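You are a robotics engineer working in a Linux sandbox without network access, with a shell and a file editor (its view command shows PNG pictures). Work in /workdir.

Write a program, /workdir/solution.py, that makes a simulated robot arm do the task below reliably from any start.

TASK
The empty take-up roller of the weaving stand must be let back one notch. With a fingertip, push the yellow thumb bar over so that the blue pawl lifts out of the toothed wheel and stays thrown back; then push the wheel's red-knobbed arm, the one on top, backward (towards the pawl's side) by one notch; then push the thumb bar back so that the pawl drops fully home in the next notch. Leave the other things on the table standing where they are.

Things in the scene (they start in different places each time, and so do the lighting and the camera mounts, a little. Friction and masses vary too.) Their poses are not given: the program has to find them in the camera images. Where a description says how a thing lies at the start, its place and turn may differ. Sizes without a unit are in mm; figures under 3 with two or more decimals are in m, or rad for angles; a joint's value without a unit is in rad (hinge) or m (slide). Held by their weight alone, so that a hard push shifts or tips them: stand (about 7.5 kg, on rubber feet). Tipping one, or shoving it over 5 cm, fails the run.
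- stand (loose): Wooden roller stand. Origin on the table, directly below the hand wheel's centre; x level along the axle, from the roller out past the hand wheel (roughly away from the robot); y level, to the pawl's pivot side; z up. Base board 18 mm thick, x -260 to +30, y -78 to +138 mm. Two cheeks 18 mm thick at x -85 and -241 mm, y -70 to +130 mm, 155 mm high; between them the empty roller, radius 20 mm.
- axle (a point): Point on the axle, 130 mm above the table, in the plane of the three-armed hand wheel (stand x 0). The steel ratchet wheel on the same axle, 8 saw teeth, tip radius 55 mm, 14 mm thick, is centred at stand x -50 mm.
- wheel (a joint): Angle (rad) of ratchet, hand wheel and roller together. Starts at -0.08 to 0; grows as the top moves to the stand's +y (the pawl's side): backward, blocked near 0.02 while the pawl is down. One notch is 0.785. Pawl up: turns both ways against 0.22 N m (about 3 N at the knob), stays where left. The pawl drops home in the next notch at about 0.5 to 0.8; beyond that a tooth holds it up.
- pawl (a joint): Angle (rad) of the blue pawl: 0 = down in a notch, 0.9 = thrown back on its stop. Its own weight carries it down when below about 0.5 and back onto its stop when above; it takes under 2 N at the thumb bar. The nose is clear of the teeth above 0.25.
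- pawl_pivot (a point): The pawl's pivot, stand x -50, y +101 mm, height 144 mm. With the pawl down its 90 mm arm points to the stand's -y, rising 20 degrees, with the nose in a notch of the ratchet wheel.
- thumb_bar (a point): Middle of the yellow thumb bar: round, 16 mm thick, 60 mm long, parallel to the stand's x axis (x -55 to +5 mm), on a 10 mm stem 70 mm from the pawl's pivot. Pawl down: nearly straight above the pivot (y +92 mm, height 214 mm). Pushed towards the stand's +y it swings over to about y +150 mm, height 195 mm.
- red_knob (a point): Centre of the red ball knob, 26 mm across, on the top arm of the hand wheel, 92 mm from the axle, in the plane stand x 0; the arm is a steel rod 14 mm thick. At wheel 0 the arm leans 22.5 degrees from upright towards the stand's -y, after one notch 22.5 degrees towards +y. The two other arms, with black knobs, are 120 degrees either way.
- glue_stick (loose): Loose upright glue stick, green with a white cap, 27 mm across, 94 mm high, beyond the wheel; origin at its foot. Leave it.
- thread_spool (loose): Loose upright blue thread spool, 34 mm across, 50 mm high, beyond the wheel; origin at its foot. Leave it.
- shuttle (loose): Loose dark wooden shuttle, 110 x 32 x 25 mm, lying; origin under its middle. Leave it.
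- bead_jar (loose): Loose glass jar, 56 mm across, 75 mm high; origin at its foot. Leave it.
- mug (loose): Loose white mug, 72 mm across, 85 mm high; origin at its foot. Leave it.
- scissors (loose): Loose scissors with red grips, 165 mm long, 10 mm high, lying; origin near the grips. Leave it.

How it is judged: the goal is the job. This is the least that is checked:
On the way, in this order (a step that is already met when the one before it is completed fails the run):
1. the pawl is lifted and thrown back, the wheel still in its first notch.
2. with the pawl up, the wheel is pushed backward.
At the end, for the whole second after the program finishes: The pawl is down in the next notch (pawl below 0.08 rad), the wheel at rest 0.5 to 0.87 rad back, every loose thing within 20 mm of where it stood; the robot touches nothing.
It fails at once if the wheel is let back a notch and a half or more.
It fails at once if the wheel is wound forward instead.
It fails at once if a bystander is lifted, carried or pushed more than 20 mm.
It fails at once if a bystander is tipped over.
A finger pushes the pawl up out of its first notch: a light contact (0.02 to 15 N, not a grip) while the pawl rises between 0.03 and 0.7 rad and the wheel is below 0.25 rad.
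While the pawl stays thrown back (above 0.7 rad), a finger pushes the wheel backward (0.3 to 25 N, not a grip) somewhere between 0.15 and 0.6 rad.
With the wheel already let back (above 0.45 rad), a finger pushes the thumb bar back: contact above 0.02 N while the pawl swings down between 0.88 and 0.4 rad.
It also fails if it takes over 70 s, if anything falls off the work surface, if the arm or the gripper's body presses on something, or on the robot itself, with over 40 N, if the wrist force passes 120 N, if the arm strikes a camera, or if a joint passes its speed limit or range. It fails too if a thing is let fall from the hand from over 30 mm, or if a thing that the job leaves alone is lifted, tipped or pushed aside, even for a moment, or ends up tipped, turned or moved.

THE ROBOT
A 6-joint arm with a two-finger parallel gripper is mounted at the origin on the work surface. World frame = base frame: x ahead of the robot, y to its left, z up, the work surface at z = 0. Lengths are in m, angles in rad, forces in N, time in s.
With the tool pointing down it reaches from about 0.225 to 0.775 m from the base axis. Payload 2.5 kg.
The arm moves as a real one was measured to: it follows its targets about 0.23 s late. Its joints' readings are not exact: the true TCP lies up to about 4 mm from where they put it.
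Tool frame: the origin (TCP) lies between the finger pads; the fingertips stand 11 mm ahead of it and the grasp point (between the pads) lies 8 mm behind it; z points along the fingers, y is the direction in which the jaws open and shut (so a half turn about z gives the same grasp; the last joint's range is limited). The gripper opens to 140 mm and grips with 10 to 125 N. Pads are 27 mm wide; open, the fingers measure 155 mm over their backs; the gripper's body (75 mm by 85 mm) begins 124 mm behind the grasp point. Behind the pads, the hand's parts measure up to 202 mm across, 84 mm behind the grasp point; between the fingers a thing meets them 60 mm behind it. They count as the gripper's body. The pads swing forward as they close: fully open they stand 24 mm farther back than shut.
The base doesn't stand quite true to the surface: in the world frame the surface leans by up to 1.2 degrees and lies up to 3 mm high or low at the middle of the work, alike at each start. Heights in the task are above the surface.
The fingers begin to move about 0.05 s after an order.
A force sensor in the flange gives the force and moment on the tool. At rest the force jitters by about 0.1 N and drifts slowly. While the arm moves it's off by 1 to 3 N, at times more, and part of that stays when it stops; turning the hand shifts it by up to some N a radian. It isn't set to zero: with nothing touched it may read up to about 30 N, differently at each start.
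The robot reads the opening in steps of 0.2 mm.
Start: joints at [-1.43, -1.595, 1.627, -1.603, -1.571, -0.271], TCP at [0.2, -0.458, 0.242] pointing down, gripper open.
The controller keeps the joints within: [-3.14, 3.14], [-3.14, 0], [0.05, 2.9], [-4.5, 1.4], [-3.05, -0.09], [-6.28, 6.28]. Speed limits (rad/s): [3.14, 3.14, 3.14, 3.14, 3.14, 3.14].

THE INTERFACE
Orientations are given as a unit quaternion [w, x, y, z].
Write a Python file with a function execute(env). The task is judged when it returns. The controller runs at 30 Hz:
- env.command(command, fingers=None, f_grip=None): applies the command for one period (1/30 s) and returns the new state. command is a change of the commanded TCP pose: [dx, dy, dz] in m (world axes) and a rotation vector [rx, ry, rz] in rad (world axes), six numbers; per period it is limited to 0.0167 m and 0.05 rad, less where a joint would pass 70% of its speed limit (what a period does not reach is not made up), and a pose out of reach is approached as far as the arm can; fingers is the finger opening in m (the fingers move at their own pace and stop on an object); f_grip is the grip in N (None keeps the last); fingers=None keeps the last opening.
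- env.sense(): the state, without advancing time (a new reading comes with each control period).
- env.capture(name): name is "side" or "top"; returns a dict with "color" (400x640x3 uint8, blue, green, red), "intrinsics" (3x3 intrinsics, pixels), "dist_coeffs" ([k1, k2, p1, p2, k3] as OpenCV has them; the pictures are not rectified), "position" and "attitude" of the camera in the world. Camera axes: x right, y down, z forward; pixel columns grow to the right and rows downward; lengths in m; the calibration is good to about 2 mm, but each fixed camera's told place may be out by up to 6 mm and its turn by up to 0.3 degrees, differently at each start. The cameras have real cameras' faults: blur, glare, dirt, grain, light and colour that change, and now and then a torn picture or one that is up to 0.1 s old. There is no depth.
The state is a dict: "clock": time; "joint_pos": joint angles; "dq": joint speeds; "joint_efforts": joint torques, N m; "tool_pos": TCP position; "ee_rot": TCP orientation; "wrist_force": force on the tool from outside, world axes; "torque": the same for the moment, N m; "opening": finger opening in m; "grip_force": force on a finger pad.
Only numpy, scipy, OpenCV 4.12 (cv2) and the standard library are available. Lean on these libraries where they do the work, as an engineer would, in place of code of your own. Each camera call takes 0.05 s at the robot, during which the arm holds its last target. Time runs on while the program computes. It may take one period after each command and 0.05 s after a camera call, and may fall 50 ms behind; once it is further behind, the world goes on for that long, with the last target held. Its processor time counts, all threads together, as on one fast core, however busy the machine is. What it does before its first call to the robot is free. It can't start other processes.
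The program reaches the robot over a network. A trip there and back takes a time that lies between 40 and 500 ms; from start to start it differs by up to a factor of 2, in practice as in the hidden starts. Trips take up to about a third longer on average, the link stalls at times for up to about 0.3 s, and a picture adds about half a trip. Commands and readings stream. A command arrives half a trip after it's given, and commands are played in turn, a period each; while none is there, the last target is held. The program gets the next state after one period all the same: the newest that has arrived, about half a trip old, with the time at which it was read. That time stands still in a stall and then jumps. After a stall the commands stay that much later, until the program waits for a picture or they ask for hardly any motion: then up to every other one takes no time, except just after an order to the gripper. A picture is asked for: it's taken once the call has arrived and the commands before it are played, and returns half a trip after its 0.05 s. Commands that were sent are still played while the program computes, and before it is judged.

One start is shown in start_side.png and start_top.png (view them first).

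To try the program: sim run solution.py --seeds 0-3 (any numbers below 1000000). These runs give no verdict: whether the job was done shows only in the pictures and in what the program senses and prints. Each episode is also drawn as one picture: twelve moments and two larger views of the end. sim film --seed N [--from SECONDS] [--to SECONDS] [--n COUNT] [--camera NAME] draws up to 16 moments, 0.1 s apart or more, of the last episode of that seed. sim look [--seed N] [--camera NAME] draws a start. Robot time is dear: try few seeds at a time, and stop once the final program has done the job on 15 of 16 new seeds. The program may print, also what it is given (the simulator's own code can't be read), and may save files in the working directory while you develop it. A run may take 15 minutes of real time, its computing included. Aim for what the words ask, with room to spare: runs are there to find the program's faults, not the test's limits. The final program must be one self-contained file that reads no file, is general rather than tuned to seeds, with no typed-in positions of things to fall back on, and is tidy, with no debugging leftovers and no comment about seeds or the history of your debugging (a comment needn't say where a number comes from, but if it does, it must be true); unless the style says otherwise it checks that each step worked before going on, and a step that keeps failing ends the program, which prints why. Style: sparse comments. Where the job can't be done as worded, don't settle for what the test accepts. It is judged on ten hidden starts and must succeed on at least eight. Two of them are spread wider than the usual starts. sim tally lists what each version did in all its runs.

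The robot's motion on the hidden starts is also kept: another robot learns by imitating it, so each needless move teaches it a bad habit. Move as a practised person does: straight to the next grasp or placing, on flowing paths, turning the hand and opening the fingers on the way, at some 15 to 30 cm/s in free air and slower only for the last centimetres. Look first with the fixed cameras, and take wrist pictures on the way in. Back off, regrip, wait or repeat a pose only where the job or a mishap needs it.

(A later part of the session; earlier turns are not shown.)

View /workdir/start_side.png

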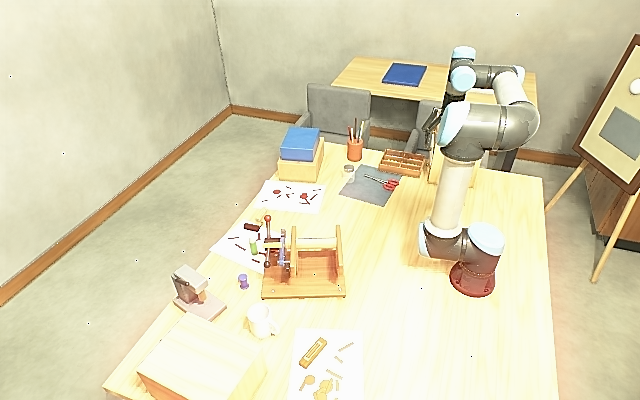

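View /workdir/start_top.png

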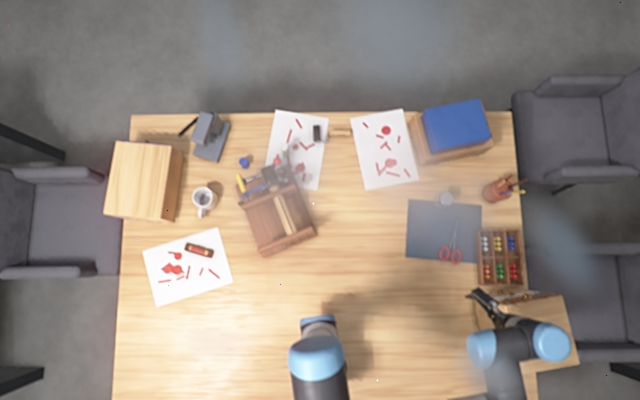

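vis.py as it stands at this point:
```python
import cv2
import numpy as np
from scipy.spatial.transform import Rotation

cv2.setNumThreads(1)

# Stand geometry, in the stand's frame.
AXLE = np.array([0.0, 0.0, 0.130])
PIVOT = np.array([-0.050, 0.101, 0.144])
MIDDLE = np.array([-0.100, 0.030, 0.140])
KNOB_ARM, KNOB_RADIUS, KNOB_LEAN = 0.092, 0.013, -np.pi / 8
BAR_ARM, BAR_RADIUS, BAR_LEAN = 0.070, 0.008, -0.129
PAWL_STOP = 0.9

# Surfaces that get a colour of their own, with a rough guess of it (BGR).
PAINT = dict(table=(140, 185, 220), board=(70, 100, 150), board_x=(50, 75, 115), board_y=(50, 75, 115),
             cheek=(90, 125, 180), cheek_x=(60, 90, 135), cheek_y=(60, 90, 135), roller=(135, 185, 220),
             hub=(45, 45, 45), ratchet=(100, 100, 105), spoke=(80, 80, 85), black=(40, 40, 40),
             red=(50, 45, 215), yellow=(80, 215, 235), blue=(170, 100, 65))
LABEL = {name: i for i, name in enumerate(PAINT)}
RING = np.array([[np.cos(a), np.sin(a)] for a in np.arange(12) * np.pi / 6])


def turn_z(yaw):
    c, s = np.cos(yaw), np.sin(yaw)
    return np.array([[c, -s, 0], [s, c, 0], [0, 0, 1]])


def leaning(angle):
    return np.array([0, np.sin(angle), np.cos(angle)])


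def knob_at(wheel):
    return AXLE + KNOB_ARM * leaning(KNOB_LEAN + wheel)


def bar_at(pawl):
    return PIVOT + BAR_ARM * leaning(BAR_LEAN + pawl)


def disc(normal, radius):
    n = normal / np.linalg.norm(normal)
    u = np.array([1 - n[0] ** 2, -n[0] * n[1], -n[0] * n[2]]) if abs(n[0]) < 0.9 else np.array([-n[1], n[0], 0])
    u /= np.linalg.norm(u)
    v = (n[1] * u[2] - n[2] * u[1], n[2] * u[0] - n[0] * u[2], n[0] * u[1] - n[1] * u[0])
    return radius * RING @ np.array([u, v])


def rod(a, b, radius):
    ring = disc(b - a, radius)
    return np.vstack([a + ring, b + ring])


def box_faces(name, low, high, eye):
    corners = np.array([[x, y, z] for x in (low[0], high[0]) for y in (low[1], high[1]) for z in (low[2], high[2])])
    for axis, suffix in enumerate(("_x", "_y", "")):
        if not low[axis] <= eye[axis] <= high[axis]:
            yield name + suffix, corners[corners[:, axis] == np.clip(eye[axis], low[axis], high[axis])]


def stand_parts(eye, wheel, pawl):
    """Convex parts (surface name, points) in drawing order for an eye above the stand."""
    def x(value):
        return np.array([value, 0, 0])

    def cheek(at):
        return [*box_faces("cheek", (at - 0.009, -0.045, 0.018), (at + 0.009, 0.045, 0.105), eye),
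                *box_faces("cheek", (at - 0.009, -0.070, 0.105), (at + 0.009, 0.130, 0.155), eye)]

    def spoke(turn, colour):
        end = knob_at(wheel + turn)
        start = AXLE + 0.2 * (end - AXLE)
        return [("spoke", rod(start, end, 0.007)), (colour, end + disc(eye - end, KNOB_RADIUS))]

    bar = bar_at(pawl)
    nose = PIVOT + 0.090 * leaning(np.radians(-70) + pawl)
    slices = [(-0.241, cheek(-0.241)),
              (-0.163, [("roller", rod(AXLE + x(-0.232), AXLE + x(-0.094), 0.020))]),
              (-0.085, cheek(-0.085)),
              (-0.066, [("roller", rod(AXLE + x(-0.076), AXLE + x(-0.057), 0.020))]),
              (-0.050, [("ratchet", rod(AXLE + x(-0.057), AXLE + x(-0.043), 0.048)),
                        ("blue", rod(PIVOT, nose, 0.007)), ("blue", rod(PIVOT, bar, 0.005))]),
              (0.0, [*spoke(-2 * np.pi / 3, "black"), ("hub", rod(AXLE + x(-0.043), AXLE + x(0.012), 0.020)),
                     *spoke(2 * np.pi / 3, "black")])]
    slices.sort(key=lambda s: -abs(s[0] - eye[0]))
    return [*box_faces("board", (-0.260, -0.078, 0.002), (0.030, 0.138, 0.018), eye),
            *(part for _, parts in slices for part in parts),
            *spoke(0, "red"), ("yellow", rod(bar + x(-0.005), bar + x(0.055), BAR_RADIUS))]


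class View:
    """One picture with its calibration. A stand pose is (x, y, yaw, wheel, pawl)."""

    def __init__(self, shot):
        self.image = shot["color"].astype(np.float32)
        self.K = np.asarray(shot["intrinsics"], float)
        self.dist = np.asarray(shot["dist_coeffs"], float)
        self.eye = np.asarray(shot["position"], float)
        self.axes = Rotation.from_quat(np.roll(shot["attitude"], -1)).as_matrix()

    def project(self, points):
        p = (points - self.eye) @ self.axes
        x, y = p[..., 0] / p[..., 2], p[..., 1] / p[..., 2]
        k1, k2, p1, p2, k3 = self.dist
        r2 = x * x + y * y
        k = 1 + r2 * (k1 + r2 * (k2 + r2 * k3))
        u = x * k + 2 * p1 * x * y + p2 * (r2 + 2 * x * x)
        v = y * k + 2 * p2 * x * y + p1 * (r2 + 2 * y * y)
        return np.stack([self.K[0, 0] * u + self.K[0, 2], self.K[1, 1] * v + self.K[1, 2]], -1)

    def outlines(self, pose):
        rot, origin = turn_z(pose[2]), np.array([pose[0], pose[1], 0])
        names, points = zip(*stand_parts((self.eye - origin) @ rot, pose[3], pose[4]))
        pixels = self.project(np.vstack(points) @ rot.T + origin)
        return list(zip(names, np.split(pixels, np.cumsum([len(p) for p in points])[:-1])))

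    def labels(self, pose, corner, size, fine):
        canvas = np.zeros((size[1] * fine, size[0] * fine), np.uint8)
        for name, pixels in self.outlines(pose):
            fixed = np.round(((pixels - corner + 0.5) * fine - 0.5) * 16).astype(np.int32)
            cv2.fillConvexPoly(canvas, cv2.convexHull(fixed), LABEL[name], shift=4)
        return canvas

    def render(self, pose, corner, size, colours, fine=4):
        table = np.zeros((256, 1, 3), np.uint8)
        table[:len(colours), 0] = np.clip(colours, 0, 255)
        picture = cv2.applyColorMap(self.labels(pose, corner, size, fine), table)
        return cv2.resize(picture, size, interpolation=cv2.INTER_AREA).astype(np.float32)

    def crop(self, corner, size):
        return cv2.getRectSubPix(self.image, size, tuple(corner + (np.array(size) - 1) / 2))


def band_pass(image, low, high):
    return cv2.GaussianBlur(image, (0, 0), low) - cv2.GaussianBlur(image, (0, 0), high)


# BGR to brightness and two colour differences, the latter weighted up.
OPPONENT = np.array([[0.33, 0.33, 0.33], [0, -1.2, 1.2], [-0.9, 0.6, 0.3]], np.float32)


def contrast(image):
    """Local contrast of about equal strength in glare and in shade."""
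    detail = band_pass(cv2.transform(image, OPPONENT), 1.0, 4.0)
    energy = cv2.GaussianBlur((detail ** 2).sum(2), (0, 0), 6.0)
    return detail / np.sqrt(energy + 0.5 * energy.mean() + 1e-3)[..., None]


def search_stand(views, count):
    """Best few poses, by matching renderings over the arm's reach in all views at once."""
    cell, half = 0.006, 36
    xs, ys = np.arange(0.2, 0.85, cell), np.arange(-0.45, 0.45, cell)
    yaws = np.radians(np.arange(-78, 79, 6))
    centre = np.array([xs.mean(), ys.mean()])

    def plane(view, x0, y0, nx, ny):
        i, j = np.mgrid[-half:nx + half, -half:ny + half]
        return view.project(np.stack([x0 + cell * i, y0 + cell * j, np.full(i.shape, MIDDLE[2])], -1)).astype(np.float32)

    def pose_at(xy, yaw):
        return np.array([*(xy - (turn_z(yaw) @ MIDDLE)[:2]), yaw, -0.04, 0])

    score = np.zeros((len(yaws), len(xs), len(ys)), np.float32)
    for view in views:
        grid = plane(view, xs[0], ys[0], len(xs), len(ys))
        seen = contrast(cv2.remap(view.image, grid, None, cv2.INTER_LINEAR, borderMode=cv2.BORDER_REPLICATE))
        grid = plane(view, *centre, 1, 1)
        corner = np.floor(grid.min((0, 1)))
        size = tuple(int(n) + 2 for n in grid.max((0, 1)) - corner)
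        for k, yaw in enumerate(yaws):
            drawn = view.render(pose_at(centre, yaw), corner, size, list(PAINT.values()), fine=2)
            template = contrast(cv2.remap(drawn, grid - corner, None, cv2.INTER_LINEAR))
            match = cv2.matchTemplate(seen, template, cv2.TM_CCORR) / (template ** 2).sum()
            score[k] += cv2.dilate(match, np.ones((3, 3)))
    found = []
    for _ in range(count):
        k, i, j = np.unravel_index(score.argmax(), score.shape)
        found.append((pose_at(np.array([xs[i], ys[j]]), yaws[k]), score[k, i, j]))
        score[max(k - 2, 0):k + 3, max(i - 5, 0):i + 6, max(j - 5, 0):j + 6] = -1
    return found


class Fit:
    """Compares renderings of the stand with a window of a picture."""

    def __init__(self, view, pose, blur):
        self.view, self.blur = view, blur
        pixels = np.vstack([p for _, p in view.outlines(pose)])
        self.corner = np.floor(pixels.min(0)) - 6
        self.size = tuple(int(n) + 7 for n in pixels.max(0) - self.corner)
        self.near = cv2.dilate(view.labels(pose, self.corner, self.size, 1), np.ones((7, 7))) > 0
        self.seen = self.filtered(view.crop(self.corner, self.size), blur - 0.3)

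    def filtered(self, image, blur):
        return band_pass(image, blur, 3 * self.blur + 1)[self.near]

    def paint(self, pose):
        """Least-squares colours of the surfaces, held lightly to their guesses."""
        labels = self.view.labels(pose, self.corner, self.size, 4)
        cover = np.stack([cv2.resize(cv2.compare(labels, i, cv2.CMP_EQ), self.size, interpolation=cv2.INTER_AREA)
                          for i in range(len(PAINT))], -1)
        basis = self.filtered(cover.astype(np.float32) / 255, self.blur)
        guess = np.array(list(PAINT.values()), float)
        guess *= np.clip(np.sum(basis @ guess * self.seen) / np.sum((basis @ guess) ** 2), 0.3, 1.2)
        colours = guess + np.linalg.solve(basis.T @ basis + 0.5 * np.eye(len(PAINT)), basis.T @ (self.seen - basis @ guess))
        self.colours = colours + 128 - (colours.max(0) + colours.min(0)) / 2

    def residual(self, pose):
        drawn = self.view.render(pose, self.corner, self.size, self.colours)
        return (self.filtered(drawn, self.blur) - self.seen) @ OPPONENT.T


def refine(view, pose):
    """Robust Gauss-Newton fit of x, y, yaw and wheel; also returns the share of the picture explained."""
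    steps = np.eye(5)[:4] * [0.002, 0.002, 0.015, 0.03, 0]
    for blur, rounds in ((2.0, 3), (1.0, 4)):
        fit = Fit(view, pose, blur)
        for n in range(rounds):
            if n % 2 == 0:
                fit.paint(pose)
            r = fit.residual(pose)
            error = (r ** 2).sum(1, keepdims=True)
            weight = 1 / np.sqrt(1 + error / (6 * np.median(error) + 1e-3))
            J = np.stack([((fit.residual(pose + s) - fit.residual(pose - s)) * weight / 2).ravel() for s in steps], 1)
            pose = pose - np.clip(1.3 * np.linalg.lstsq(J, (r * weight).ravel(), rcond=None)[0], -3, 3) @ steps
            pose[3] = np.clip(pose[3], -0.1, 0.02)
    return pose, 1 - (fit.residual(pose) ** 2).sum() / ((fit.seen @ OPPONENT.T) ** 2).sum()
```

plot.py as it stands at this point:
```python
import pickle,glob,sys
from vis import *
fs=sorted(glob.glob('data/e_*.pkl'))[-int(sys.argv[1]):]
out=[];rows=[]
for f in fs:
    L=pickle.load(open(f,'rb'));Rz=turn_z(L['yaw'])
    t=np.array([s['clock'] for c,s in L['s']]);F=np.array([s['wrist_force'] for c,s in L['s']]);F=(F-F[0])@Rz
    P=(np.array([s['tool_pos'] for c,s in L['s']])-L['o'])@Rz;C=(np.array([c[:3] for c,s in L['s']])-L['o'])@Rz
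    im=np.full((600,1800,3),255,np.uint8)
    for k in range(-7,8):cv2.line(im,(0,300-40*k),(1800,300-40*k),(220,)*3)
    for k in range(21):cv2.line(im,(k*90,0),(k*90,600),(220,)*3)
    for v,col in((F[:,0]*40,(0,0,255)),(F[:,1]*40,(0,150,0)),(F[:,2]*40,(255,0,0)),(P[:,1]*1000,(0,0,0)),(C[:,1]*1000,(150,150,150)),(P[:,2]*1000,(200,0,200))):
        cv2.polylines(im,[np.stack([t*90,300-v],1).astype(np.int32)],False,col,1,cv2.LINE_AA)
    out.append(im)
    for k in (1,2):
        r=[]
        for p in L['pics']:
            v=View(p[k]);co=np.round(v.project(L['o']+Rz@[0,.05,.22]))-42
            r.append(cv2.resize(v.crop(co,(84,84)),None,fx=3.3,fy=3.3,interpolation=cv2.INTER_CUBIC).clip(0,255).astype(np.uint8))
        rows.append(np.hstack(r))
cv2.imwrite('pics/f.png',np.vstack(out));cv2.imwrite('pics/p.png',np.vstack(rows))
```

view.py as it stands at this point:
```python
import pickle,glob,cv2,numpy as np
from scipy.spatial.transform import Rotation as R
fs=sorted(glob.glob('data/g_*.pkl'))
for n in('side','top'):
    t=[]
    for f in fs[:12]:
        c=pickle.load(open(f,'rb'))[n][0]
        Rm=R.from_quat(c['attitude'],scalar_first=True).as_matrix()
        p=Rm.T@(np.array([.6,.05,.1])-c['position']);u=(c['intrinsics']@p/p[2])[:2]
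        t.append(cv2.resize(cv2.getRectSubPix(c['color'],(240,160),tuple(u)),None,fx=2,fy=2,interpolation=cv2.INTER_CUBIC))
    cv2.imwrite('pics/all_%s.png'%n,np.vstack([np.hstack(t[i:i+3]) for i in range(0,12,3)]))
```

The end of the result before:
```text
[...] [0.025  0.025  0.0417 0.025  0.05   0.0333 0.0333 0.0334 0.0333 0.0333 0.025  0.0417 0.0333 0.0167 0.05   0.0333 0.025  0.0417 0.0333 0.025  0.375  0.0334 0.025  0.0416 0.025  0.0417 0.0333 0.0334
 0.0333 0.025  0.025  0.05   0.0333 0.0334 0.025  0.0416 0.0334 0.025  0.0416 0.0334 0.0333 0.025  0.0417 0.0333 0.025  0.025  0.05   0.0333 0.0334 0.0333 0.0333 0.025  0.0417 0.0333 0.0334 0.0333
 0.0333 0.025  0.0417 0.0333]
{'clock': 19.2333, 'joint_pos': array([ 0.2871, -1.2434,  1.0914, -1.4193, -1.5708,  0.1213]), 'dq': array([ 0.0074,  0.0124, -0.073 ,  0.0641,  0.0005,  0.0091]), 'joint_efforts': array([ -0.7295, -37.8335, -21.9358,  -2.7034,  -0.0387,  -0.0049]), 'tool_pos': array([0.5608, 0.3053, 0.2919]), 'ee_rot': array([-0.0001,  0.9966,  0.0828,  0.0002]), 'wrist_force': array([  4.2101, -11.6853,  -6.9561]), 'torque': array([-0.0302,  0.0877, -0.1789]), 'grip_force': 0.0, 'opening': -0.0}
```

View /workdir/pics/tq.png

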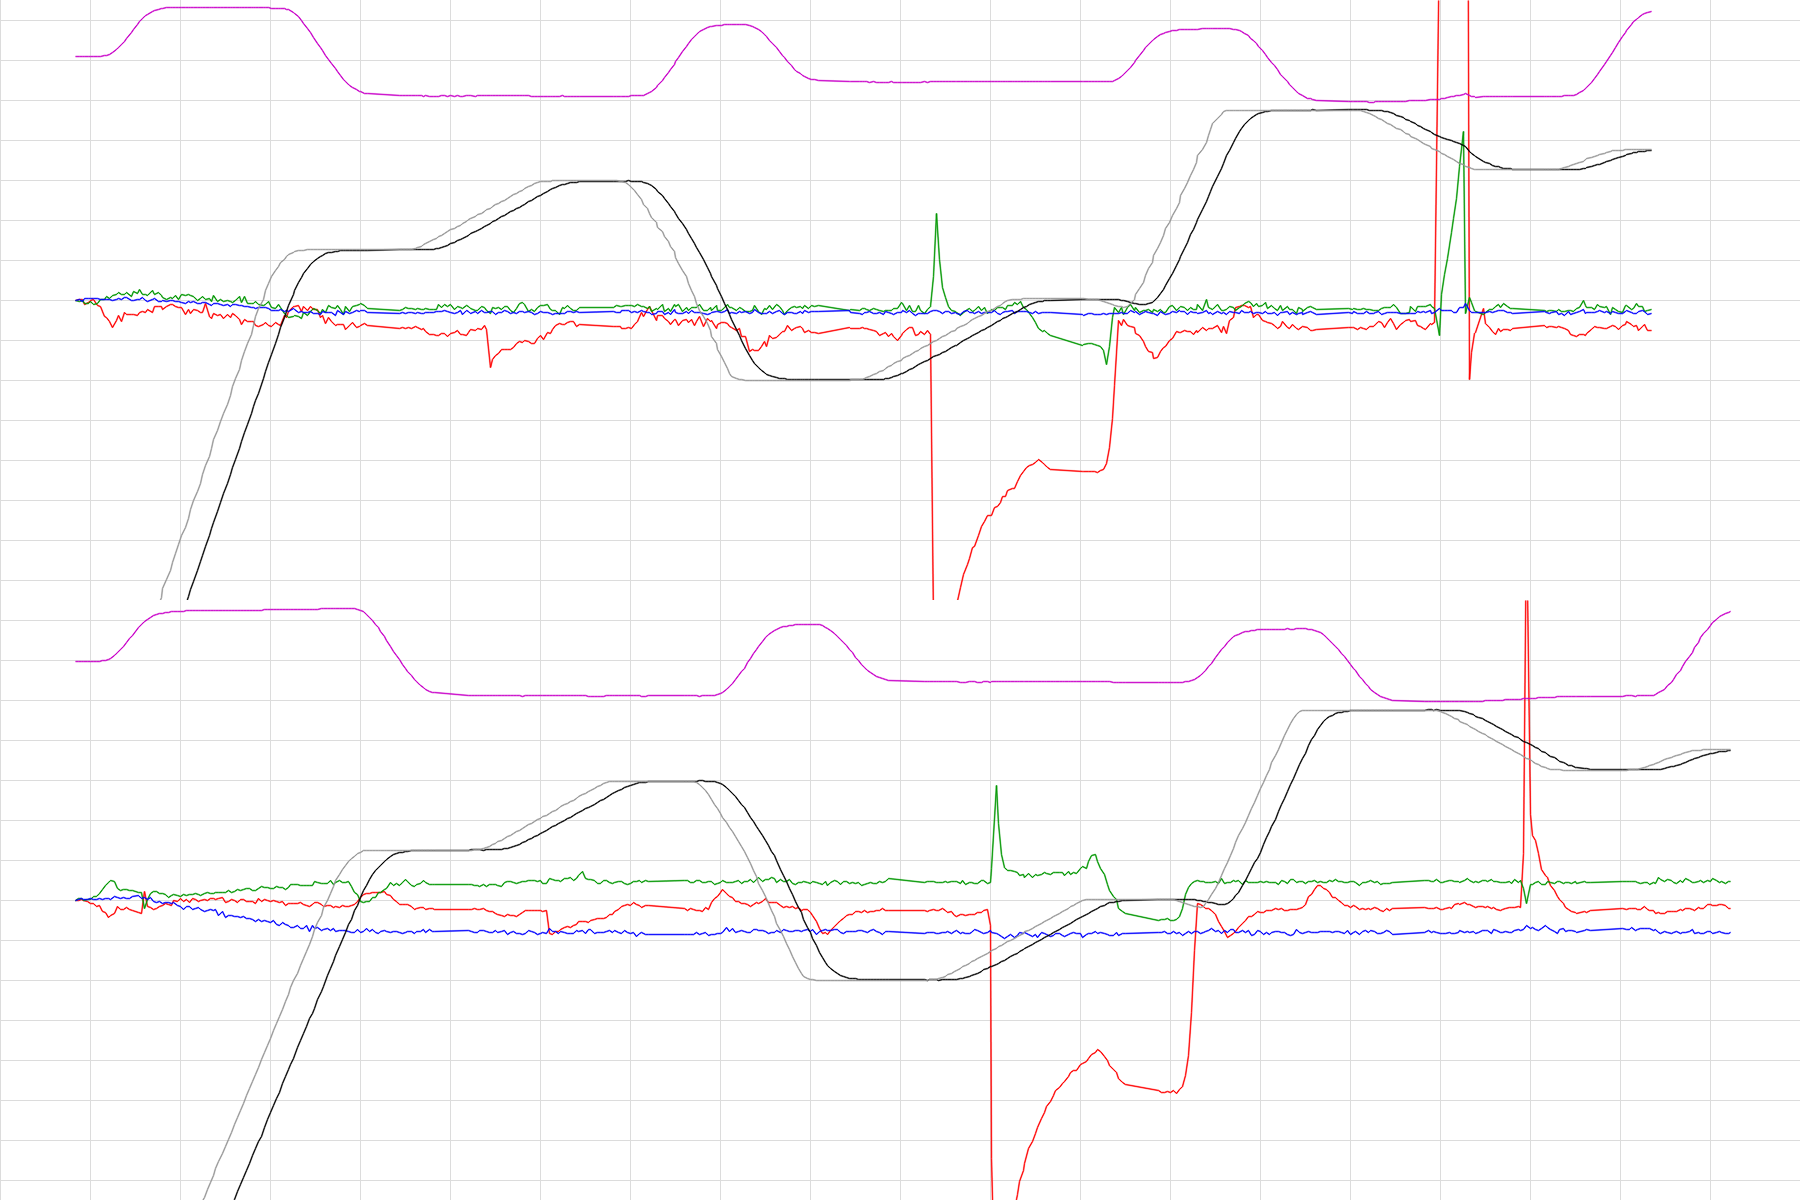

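```bash
cd /workdir; python3 - <<'E'
v=open('vis.py').read()
head='''"""Lets the take-up roller back one notch.

A model of the stand is fitted to both cameras. The back of one finger of the shut hand
pushes each lever along its arc; the wrist torque shows where contact begins, which takes
out the cameras' error along the push. The side camera checks every step.
"""
from collections import Counter, deque

'''
v=head+v
v=v.replace('''PAWL_STOP = 0.9
''','''PAWL_STOP, PAWL_TIPS = 0.9, 0.5

WHEEL_GOAL, WHEEL_GOOD = 0.70, (0.56, 0.79)
PAWL_HOME, PAWL_THROWN = 0.08, 0.7

RATE = 30
TIP_AHEAD = 0.011
FINGER_BACK = 0.010  # from the TCP to the back of a shut finger
TIP_LEVER = 0.22  # from the force sensor to the fingertip
BAR_X = -0.008  # on the thumb bar, clear of the rising pawl
CLEAR_Z = 0.258
FAST, HOP, DESCEND, PUSH = 0.28, 0.22, 0.15, 0.06
BUMP_FORCE = 22.0
TRIES = 3
''')
v=v.replace('''def turn_z(''','''class Failure(Exception):
    pass


class Bump(Exception):
    pass


def turn_z(''')
v=v.replace('''        found.append((pose_at(np.array([xs[i], ys[j]]), yaws[k]), score[k, i, j]))
''','''        found.append(pose_at(np.array([xs[i], ys[j]]), yaws[k]))
''')
v=v.replace('''    def __init__(self, view, pose, blur):
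        self.view, self.blur = view, blur
        pixels = np.vstack([p for _, p in view.outlines(pose)])
        self.corner = np.floor(pixels.min(0)) - 6
        self.size = tuple(int(n) + 7 for n in pixels.max(0) - self.corner)
        self.near = cv2.dilate(view.labels(pose, self.corner, self.size, 1), np.ones((7, 7))) > 0
        self.seen = self.filtered(view.crop(self.corner, self.size), blur - 0.3)
''','''    def __init__(self, view, poses, blur):
        self.view, self.blur = view, blur
        pixels = np.vstack([p for pose in poses for _, p in view.outlines(pose)])
        self.corner = np.floor(pixels.min(0)) - 6
        self.size = tuple(int(n) + 7 for n in pixels.max(0) - self.corner)
        covered = np.max([view.labels(pose, self.corner, self.size, 1) for pose in poses], 0)
        self.near = cv2.dilate(covered, np.ones((7, 7))) > 0
        self.seen = self.window(view)

    def window(self, view):
        return self.filtered(view.crop(self.corner, self.size), self.blur - 0.3)
''').replace("Fit(view, pose, blur)","Fit(view, [pose], blur)")
v+='''

def locate_stand(env):
    """Returns the side and top views and the stand's pose in each."""
    for _ in range(TRIES + 1):
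        views = [View(env.capture(name)) for name in ("side", "top")]
        for guess in search_stand(views, 2):
            poses, shares = zip(*(refine(view, guess) for view in views))
            gap = poses[0] - poses[1]
            if min(shares) > 0.12 and sum(shares) > 0.5 and np.hypot(*gap[:2]) < 0.03 and abs(gap[2]) < 0.06:
                return views, poses
    raise Failure("the stand was not found in both cameras")


def fuse(views, poses):
    """Origin, yaw and wheel angle that best suit both lines of sight and the table's height."""
    mark = (knob_at(0) + bar_at(0)) / 2
    weight = np.diag([0.0, 0.0, 1.0])
    total = weight @ mark
    for view, pose in zip(views, poses):
        point = turn_z(pose[2]) @ mark + [pose[0], pose[1], 0]
        ray = (point - view.eye) / np.linalg.norm(point - view.eye)
        across = np.eye(3) - np.outer(ray, ray)
        weight, total = weight + across, total + across @ point
    yaw, wheel = np.mean(poses, 0)[2:4]
    return np.linalg.solve(weight, total) - turn_z(yaw) @ mark, yaw, np.clip(wheel, -0.08, 0)


class Gauge:
    """Reads the wheel's and the pawl's angles from later pictures of one camera."""
    WHEELS, PAWLS = np.arange(-0.16, 1.2, 0.04), np.arange(-0.09, 1.0, 0.045)

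    def __init__(self, view, pose):
        self.place = pose[:3]
        self.fit = Fit(view, [pose] + [self.pose(a, min(a, PAWL_STOP)) for a in (0.3, 0.6, 0.9, 1.1)], 1.0)
        self.fit.paint(pose)
        self.first = self.fit.seen
        self.clutter = self.fit.residual(pose)
        self.scale = 0.5 * np.mean(((self.first @ OPPONENT.T) ** 2).sum(1))

    def pose(self, wheel, pawl):
        return np.array([*self.place, wheel, pawl])

    def cost(self, wheel, pawl):
        # A pixel may show the model alone or the model plus what the first picture had there.
        r = self.fit.residual(self.pose(wheel, pawl))
        error = np.minimum((r ** 2).sum(1), ((r - self.clutter) ** 2).sum(1))
        return np.log1p(error / self.scale).sum()

    @staticmethod
    def lowest(cost, angles):
        k = 2 * np.argmin([cost(a) for a in angles[::2]])
        near = angles[max(k - 2, 0):k + 3]
        costs = np.array([cost(a) for a in near])
        k = np.clip(costs.argmin(), 1, len(near) - 2)
        a, b, c = costs[k - 1:k + 2]
        return near[k] + (near[1] - near[0]) * np.clip((a - c) / (2 * max(a - 2 * b + c, 1e-9)), -1, 1)

    def read(self, view, wheel):
        self.fit.seen = self.fit.window(view)
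        pawl = self.lowest(lambda a: self.cost(wheel, a), self.PAWLS)
        return self.lowest(lambda a: self.cost(a, pawl), self.WHEELS), pawl


class Finger:
    """Streams the fingertip along paths in the stand's frame, with the corners rounded."""
    BLEND = np.hanning(11)[1:-1] / np.hanning(11).sum()

    def __init__(self, env, origin, yaw):
        self.env, self.origin, self.axes = env, origin + [0, 0, TIP_AHEAD], turn_z(yaw)
        state = env.sense()
        tool_x = Rotation.from_quat(np.roll(state["ee_rot"], -1)).apply([1, 0, 0])
        heading = np.arctan2(tool_x[1], tool_x[0])
        # The fourth coordinate is the hand's turn from jaws along the stand's y.
        self.sent = np.array([*self.tip(state), (heading - yaw + 0.75 * np.pi) % np.pi - 0.75 * np.pi])
        self.recent = deque([self.sent] * len(self.BLEND), len(self.BLEND))
        self.forces = deque([state["wrist_force"]], RATE)
        self.clock = state["clock"]
        self.felt = []

    def tip(self, state):
        return (state["tool_pos"] - self.origin) @ self.axes

    @property
    def at(self):
        return self.recent[-1][:3]

    def step(self, point, guarded):
        self.recent.append(point)
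        change = self.BLEND @ np.array(self.recent) - self.sent
        self.sent = self.sent + change
        state = self.env.command([*(self.axes @ change[:3]), 0, 0, change[3]], fingers=0.0, f_grip=20)
        if state["clock"] > self.clock:
            self.clock = state["clock"]
            self.felt.append((self.tip(state)[1], state["torque"] @ self.axes[:, 0] / TIP_LEVER))
            self.forces.append(state["wrist_force"])
        if guarded and np.linalg.norm(state["wrist_force"] - np.median(self.forces, 0)) > BUMP_FORCE:
            raise Bump

    def move(self, points, speed, guarded=True):
        """Runs through the points and leaves the hand moving, so that the next path flows on."""
        path = np.vstack([self.at, points])
        along = np.r_[0, np.cumsum(np.linalg.norm(np.diff(path, axis=0), axis=1))]
        turn = self.recent[-1][3]
        count = max(1, round(RATE * max(along[-1] / speed, abs(turn) / 1.2)))
        for share in np.arange(1, count + 1) / count:
            point = [np.interp(share * along[-1], along, column) for column in path.T]
            self.step(np.array([*point, turn * (1 - share)]), guarded)

    def stop(self, guarded=True):
        for _ in self.BLEND[1:]:
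            self.step(self.recent[-1], guarded)

    def reach(self, point, shy):
        """Goes over the levers and down to the point, coming down from `shy` beside it in y."""
        above = np.array([point[0], point[1] + shy, max(CLEAR_Z, point[2])])
        way = above - self.at
        way[2] = 0
        if np.linalg.norm(way) > 0.25:
            self.move(above - 0.6 * way + [0, 0, 0.025], FAST)
            self.move(above + [0, 0, 0.005], FAST)
        else:
            if self.at[2] < CLEAR_Z - 0.005:
                self.move([*self.at[:2], CLEAR_Z], HOP)
            self.move(above, HOP)
        self.move(point, DESCEND)

    def back_away(self):
        tip = self.tip(self.env.sense())
        self.recent.extend([self.sent] * len(self.BLEND))
        back = tip - self.sent[:3]
        self.move(tip + 0.01 * back / (np.linalg.norm(back) + 1e-6), HOP, guarded=False)
        self.move([*self.at[:2], max(self.at[2], CLEAR_Z + 0.04)], DESCEND, guarded=False)
        self.stop(guarded=False)

    def contact(self, expected, side, least):
        """How far from the expected y the push met a sudden resistance; None if it met none."""
        if len(self.felt) < 5:
            return None
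        y, force = np.array(self.felt).T
        resist = -side * force
        rise = np.minimum(resist[3:-1], resist[4:]) - np.maximum(resist[:-4], resist[1:-3])
        rise[np.abs(y[2:-2] - expected) > 0.016] = 0
        k = rise.argmax() + 2
        if rise[k - 2] < least:
            return None
        if resist[k] - resist[k - 1] < 0.25 * rise[k - 2]:
            k += 1
        return (y[k - 1] + y[k]) / 2 - expected


def push_path(centre_at, pivot, radius, angles, x, depth, gain=1.0):
    """Fingertip path that turns a round lever end through the angles without rubbing on it.

    The tip ends `depth` below the lever end's centre. The rubbery finger would jam the
    lever if it rose more slowly than the point it touches; a gain above 1 guards against that.
    """
    side = np.sign(angles[-1] - angles[0])
    centres = np.array([centre_at(a) for a in angles])
    touch = centres[:, 1] - side * radius
    rise = gain * cumulative_trapezoid(pivot[1] - touch, angles, initial=0)
    return np.c_[np.full(len(angles), x), touch - side * FINGER_BACK, centres[-1, 2] - depth + rise - rise[-1]]


class Job:
    def __init__(self, env):
        self.env = env
        views, poses = locate_stand(env)
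        origin, yaw, self.wheel = fuse(views, poses)
        self.pawl = 0.0
        self.gauge = Gauge(views[0], poses[0])
        self.finger = Finger(env, origin, yaw)
        self.shift = np.zeros(3)  # of the levers, as felt, from where the cameras put them

    def feel(self, expected, side, least):
        offset = self.finger.contact(expected + self.shift[1], side, least)
        if offset is not None:
            self.shift[1] += offset

    def wheel_path(self):
        """Lead-in point and path that take the wheel to its goal."""
        side = np.sign(WHEEL_GOAL - self.wheel)
        path = push_path(knob_at, AXLE, KNOB_RADIUS, np.linspace(self.wheel, WHEEL_GOAL, 11), 0.0, 0.013)
        return path[0] - [0, side * 0.022, 0.008], path, side

    def throw_pawl(self):
        path = push_path(bar_at, PIVOT, BAR_RADIUS, np.linspace(0, 0.74, 11), BAR_X, 0.017)
        self.finger.reach(path[0] + self.shift - [0, 0.030, 0], -0.025)
        self.finger.felt.clear()
        self.finger.move(path[:9] + self.shift, PUSH)
        self.feel(path[0, 1], 1, 0.22)
        self.finger.move(path[-1] + self.shift, PUSH)
        self.finger.move(self.finger.at + [0, -0.004, 0.008], PUSH)
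        lead_in = self.wheel_path()[0] + self.shift
        self.finger.move([0, knob_at(self.wheel)[1] + self.shift[1] + 0.045, CLEAR_Z], HOP)
        self.finger.reach(lead_in, 0.004)
        return self.wheel, PAWL_STOP

    def turn_wheel(self):
        lead_in, path, side = self.wheel_path()
        if np.linalg.norm(self.finger.at - lead_in - self.shift) > 0.012:
            self.finger.reach(lead_in + self.shift, 0.0)
        self.finger.felt.clear()
        self.finger.move(path[:9] + self.shift, PUSH)
        self.feel(path[0, 1], side, 1.0)
        self.finger.move(path[-1] + self.shift, PUSH)
        self.finger.move(self.finger.at + [0, -side * 0.003, 0.006], PUSH)
        self.finger.move([0, self.finger.at[1] - side * 0.006, CLEAR_Z], DESCEND)
        return WHEEL_GOAL, self.pawl

    def drop_pawl(self):
        path = push_path(bar_at, PIVOT, BAR_RADIUS, np.linspace(1.05, 0.3, 11), BAR_X, 0.013, 1.2) + self.shift
        self.finger.reach(path[0] + [0, 0.012, 0], 0.0)
        self.finger.move(path, 1.3 * PUSH)
        self.finger.move([BAR_X, path[-1, 1] - 0.005, CLEAR_Z + 0.07], DESCEND)
        return self.wheel, 0.0

    def check(self, wheel, pawl):
        """Measures both angles; a surprise gets a second picture, as the first may be torn or old."""
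        for _ in range(2):
            self.wheel, self.pawl = self.gauge.read(View(self.env.capture("side")), wheel)
            if abs(self.wheel - wheel) < 0.09 and abs(self.pawl - pawl) < (0.2 if pawl > PAWL_TIPS else PAWL_HOME):
                return

    def next_step(self):
        if self.wheel < 0.25 and self.pawl < PAWL_THROWN:
            return self.throw_pawl
        if not WHEEL_GOOD[0] < self.wheel < WHEEL_GOOD[1]:
            return self.turn_wheel
        if self.pawl > PAWL_TIPS:
            return self.drop_pawl
        if self.pawl > PAWL_HOME:
            raise Failure(f"the pawl is not fully home (pawl {self.pawl:.2f}, wheel {self.wheel:.2f} rad)")
        return None

    def run(self):
        tries = Counter()
        while step := self.next_step():
            tries[step] += 1
            if tries[step] > TRIES:
                raise Failure(f"{step.__name__} keeps failing (wheel {self.wheel:.2f}, pawl {self.pawl:.2f} rad)")
            try:
                expected = step()
                self.finger.stop()
            except Bump:
                print(f"{step.__name__}: met too much force, backing away")
                self.finger.back_away()
                expected = self.wheel, self.pawl
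            self.check(*expected)
        print(f"Done: wheel at {self.wheel:.2f} rad, pawl at {self.pawl:.2f} rad")


def execute(env):
    try:
        Job(env).run()
    except Failure as why:
        print(f"Stopped: {why}")
'''
v=v.replace("from scipy.spatial","from scipy.integrate import cumulative_trapezoid\nfrom scipy.spatial")
open('solution.py','w').write(v)
E
cat > mkdev.sh <<'E'
cat solution.py > dev.py
cat >> dev.py <<'F'

import pickle,time
class Rec:
    def __init__(s,e): s.e=e;s.s=[];s.p=[]
    def sense(s): return s.e.sense()
    def command(s,c,**k):
        r=s.e.command(c,**k);s.s.append(r);return r
    def capture(s,n):
        r=s.e.capture(n);s.p.append((n,r));return r
_c=Finger.contact;_r=Gauge.read;_f=fuse;_e=execute;_rf=refine;INFO={};MSG=[]
def contact(s,*a):
    r=_c(s,*a);MSG.append('touch %s'%(None if r is None else round(r*1000,1)));INFO.setdefault('felt',[]).append((list(s.felt),a));return r
def read(s,*a):
    r=_r(s,*a);MSG.append('see w%.3f p%.3f'%r);return r
def fuse(v,p):
    r=_f(v,p);INFO.update(o=r[0],yaw=r[1],ps=p);MSG.append('o%s yaw%.2f w%.3f d%s'%(r[0].round(3),r[1],r[2],((p[0]-p[1])[:2]*1000).round()));return r
def refine(*a):
    r=_rf(*a);MSG.append('q%.2f'%r[1]);return r
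Finger.contact=contact;Gauge.read=read
def execute(env):
    r=Rec(env);_e(r);print(' | '.join(MSG))
    pickle.dump(dict(s=r.s,p=r.p,**INFO),open('/workdir/data/r_%d.pkl'%time.time_ns(),'wb'))
F
E
cat > t2.py <<'E'
import pickle,glob,time
from solution import *
np.set_printoptions(precision=3,suppress=True,linewidth=200)
for f in sorted(glob.glob('data/e_*.pkl')):
    L=pickle.load(open(f,'rb'));t=time.process_time();g=Gauge(View(L['shots'][0]),L['ps'][0]);print(time.process_time()-t)
    for p in L['pics']:
        t=time.process_time();print(p[0],np.array(g.read(View(p[1]),.3)),time.process_time()-t)
for f in sorted(glob.glob('data/g_*.pkl')):
    d=pickle.load(open(f,'rb'));vs=[View(d[n][0]) for n in('side','top')];c=search_stand(vs,1)[0]
    ps={n:np.array([[*r[0][:4],r[1]] for r in (refine(View(s),c) for s in d[n])]) for n in ('side','top')}
    g=Gauge(vs[0],np.r_[ps['side'][0,:4],0])
    print(np.ptp(ps['side'],axis=0),np.ptp(ps['top'],axis=0),ps['side'][0,3].round(3),np.array([g.read(View(s),0) for s in d['side'][1:]]).ravel())
E
export OMP_NUM_THREADS=1 OPENBLAS_NUM_THREADS=1; python3 t2.py
```

```text
0.01473292100000001
pre [-0.001 -0.002] 0.054118182000000015
pawl [0.    0.902] 0.05311430100000003
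preknob [0.004 0.916] 0.05261294999999999
wheel [0.639 0.917] 0.05318402999999999
preback [0.643 0.915] 0.054339101
back [0.643 0.005] 0.053817440999999966
end [0.642 0.006] 0.05405529199999992
0.013278990000000102
pre [-0.06  -0.005] 0.05362575199999997
pawl [-0.071  0.878] 0.052485319999999946
preknob [-0.056  0.88 ] 0.052543701000000054
wheel [0.685 0.889] 0.05213242000000007
preback [0.692 0.89 ] 0.05222847999999991
back [0.686 0.364] 0.05204301
end [ 0.685 -0.008] 0.05222940099999995
[0.    0.    0.    0.001 0.001] [0.    0.    0.    0.001 0.001] 0.001 [0. 0. 0. 0.]
[0.    0.    0.    0.001 0.005] [0.    0.    0.    0.001 0.002] -0.058 [-0.057 -0.004 -0.056 -0.005]
[0.    0.    0.002 0.01  0.005] [0.    0.    0.001 0.001 0.008] -0.042 [-0.041 -0.001 -0.043 -0.011]
[0.    0.    0.    0.002 0.001] [0.    0.    0.001 0.001 0.004] -0.052 [-0.049 -0.    -0.049 -0.   ]
[0.    0.    0.001 0.001 0.001] [0.    0.    0.    0.    0.004] -0.075 [-0.076 -0.01  -0.076 -0.01 ]
[0.    0.    0.    0.003 0.004] [0. 0. 0. 0. 0.] -0.08 [-0.08  -0.002 -0.081 -0.002]
[0.    0.    0.003 0.006 0.002] [0.    0.    0.    0.    0.001] -0.043 [-0.043 -0.007 -0.043 -0.006]
[0.    0.    0.001 0.001 0.011] [0.    0.    0.001 0.001 0.004] -0.022 [-0.025 -0.004 -0.021 -0.004]
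[0.    0.    0.001 0.002 0.001] [0.    0.    0.001 0.007 0.005] -0.041 [-0.041 -0.002 -0.042 -0.002]
[0.    0.    0.    0.001 0.002] [0.    0.    0.001 0.001 0.006] -0.017 [-0.017 -0.    -0.017 -0.001]
[0.    0.001 0.004 0.009 0.027] [0.001 0.001 0.013 0.022 0.049] -0.089 [-0.088  0.001 -0.088  0.003]
[0.    0.    0.001 0.002 0.01 ] [0.    0.    0.001 0.001 0.001] -0.024 [-0.024 -0.002 -0.024 -0.002]
```

```bash
cd /workdir; sh mkdev.sh; sim run dev.py --seeds 0-3
cat > plot.py <<'E'
import pickle,glob,sys
from solution import *
fs=sorted(glob.glob('data/r_*.pkl'))[-int(sys.argv[1]):]
out=[];rows=[]
for f in fs:
    L=pickle.load(open(f,'rb'));Rz=turn_z(L['yaw']);S=L['s']
    t=np.array([s['clock'] for s in S]);F=np.array([s['wrist_force'] for s in S]);F=(F-F[90])@Rz;T=np.array([s['torque'] for s in S])@Rz/.22;T-=np.median(T,0)
    P=(np.array([s['tool_pos'] for s in S])-L['o']-[0,0,.011])@Rz
    im=np.full((400,1800,3),255,np.uint8)
    for k in range(-7,8):cv2.line(im,(0,200-40*k),(1400,200-40*k),(220,)*3)
    for k in range(15):cv2.line(im,(k*100,0),(k*100,600),(220,)*3)
    for v,col in((T[:,0]*40,(0,0,255)),(T[:,1]*40,(0,150,0)),(F[:,2]*10,(255,0,0)),(P[:,1]*1000,(0,0,0)),(P[:,2]*1000-200,(200,0,200))):
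        cv2.polylines(im,[np.stack([t*100,200-v],1).astype(np.int32)],False,col,1,cv2.LINE_AA)
    def m(p):return np.stack([1560+p[...,1]*1200,480-p[...,2]*1200],-1).astype(np.int32)
    cv2.polylines(im,[m(P[P[:,1]>-.12])],False,(0,0,0),1,cv2.LINE_AA)
    for c,r in((knob_at(0),13),(knob_at(.7),13),(bar_at(0),8),(bar_at(.9),8)):cv2.circle(im,tuple(map(int,m(c))),int(r*1.2),(0,0,255))
    out.append(im)
    r=[]
    for n,p in [L['p'][0]]+L['p'][-3:]:
        v=View(p);co=np.round(v.project(L['o']+Rz@[-.02,.05,.19]))-36
        r.append(cv2.resize(v.crop(co,(72,72)),(240,240),interpolation=cv2.INTER_CUBIC).clip(0,255).astype(np.uint8))
    rows.append(np.hstack(r))
if len(rows)%2:rows.append(rows[0]*0)
cv2.imwrite('pics/f.png',np.vstack(out[-4:]));cv2.imwrite('pics/p.png',np.vstack([np.hstack(rows[i:i+2]) for i in range(0,len(rows),2)]))
E
python3 plot.py 4
```

View /workdir/pics/f.png

View /workdir/pics/p.png

```text
seed 0: ran (14.02 s, 0.55 s of it while the program computed)
  peaks (forces smoothed over 0.04 s; joint_speed as a share of its limit): {'wrist_N': 5.85, 'joint_speed': 0.19}
  printed:
    Done: wheel at 0.63 rad, pawl at 0.01 rad
    q0.42 | q0.59 | o[ 0.585 -0.123 -0.002] yaw-0.48 w-0.005 d[-10.   6.] | touch 2.5 | see w0.005 p0.911 | touch -2.7 | see w0.635 p0.918 | see w0.635 p0.009
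seed 1: ran (14.94 s, 0.51 s of it while the program computed)
  peaks (forces smoothed over 0.04 s; joint_speed as a share of its limit): {'wrist_N': 6.17, 'joint_speed': 0.22}
  printed:
    Done: wheel at 0.63 rad, pawl at -0.01 rad
    q0.57 | q0.61 | o[0.595 0.16  0.003] yaw0.17 w-0.061 d[  3. -13.] | touch -5.2 | see w-0.053 p0.881 | touch 1.2 | see w0.635 p0.884 | see w0.635 p-0.007
seed 2: ran (14.44 s, 0.53 s of it while the program computed)
  peaks (forces smoothed over 0.04 s; joint_speed as a share of its limit): {'wrist_N': 4.47, 'joint_speed': 0.19}
  printed:
    Done: wheel at 0.64 rad, pawl at 0.00 rad
    q0.50 | q0.54 | o[ 0.59  -0.089 -0.001] yaw-0.35 w-0.046 d[2. 6.] | touch -1.2 | see w-0.056 p0.901 | touch -0.5 | see w0.636 p0.903 | see w0.636 p0.001
seed 3: ran (14.79 s, 0.48 s of it while the program computed)
  peaks (forces smoothed over 0.04 s; joint_speed as a share of its limit): {'wrist_N': 5.8, 'joint_speed': 0.27}
  printed:
    Done: wheel at 0.65 rad, pawl at -0.01 rad
    q0.43 | q0.53 | o[ 0.564 -0.125  0.001] yaw0.17 w-0.074 d[-2. -3.] | touch 7.1 | see w-0.077 p0.877 | touch 1.8 | see w0.641 p0.871 | see w0.645 p-0.010
seed 0 drawn, picture: /workdir/pics/film_18_0.png
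seed 1 drawn, picture: /workdir/pics/film_18_1.png
seed 2 drawn, picture: /workdir/pics/film_18_2.png
seed 3 drawn, picture: /workdir/pics/film_18_3.png
4 run
```

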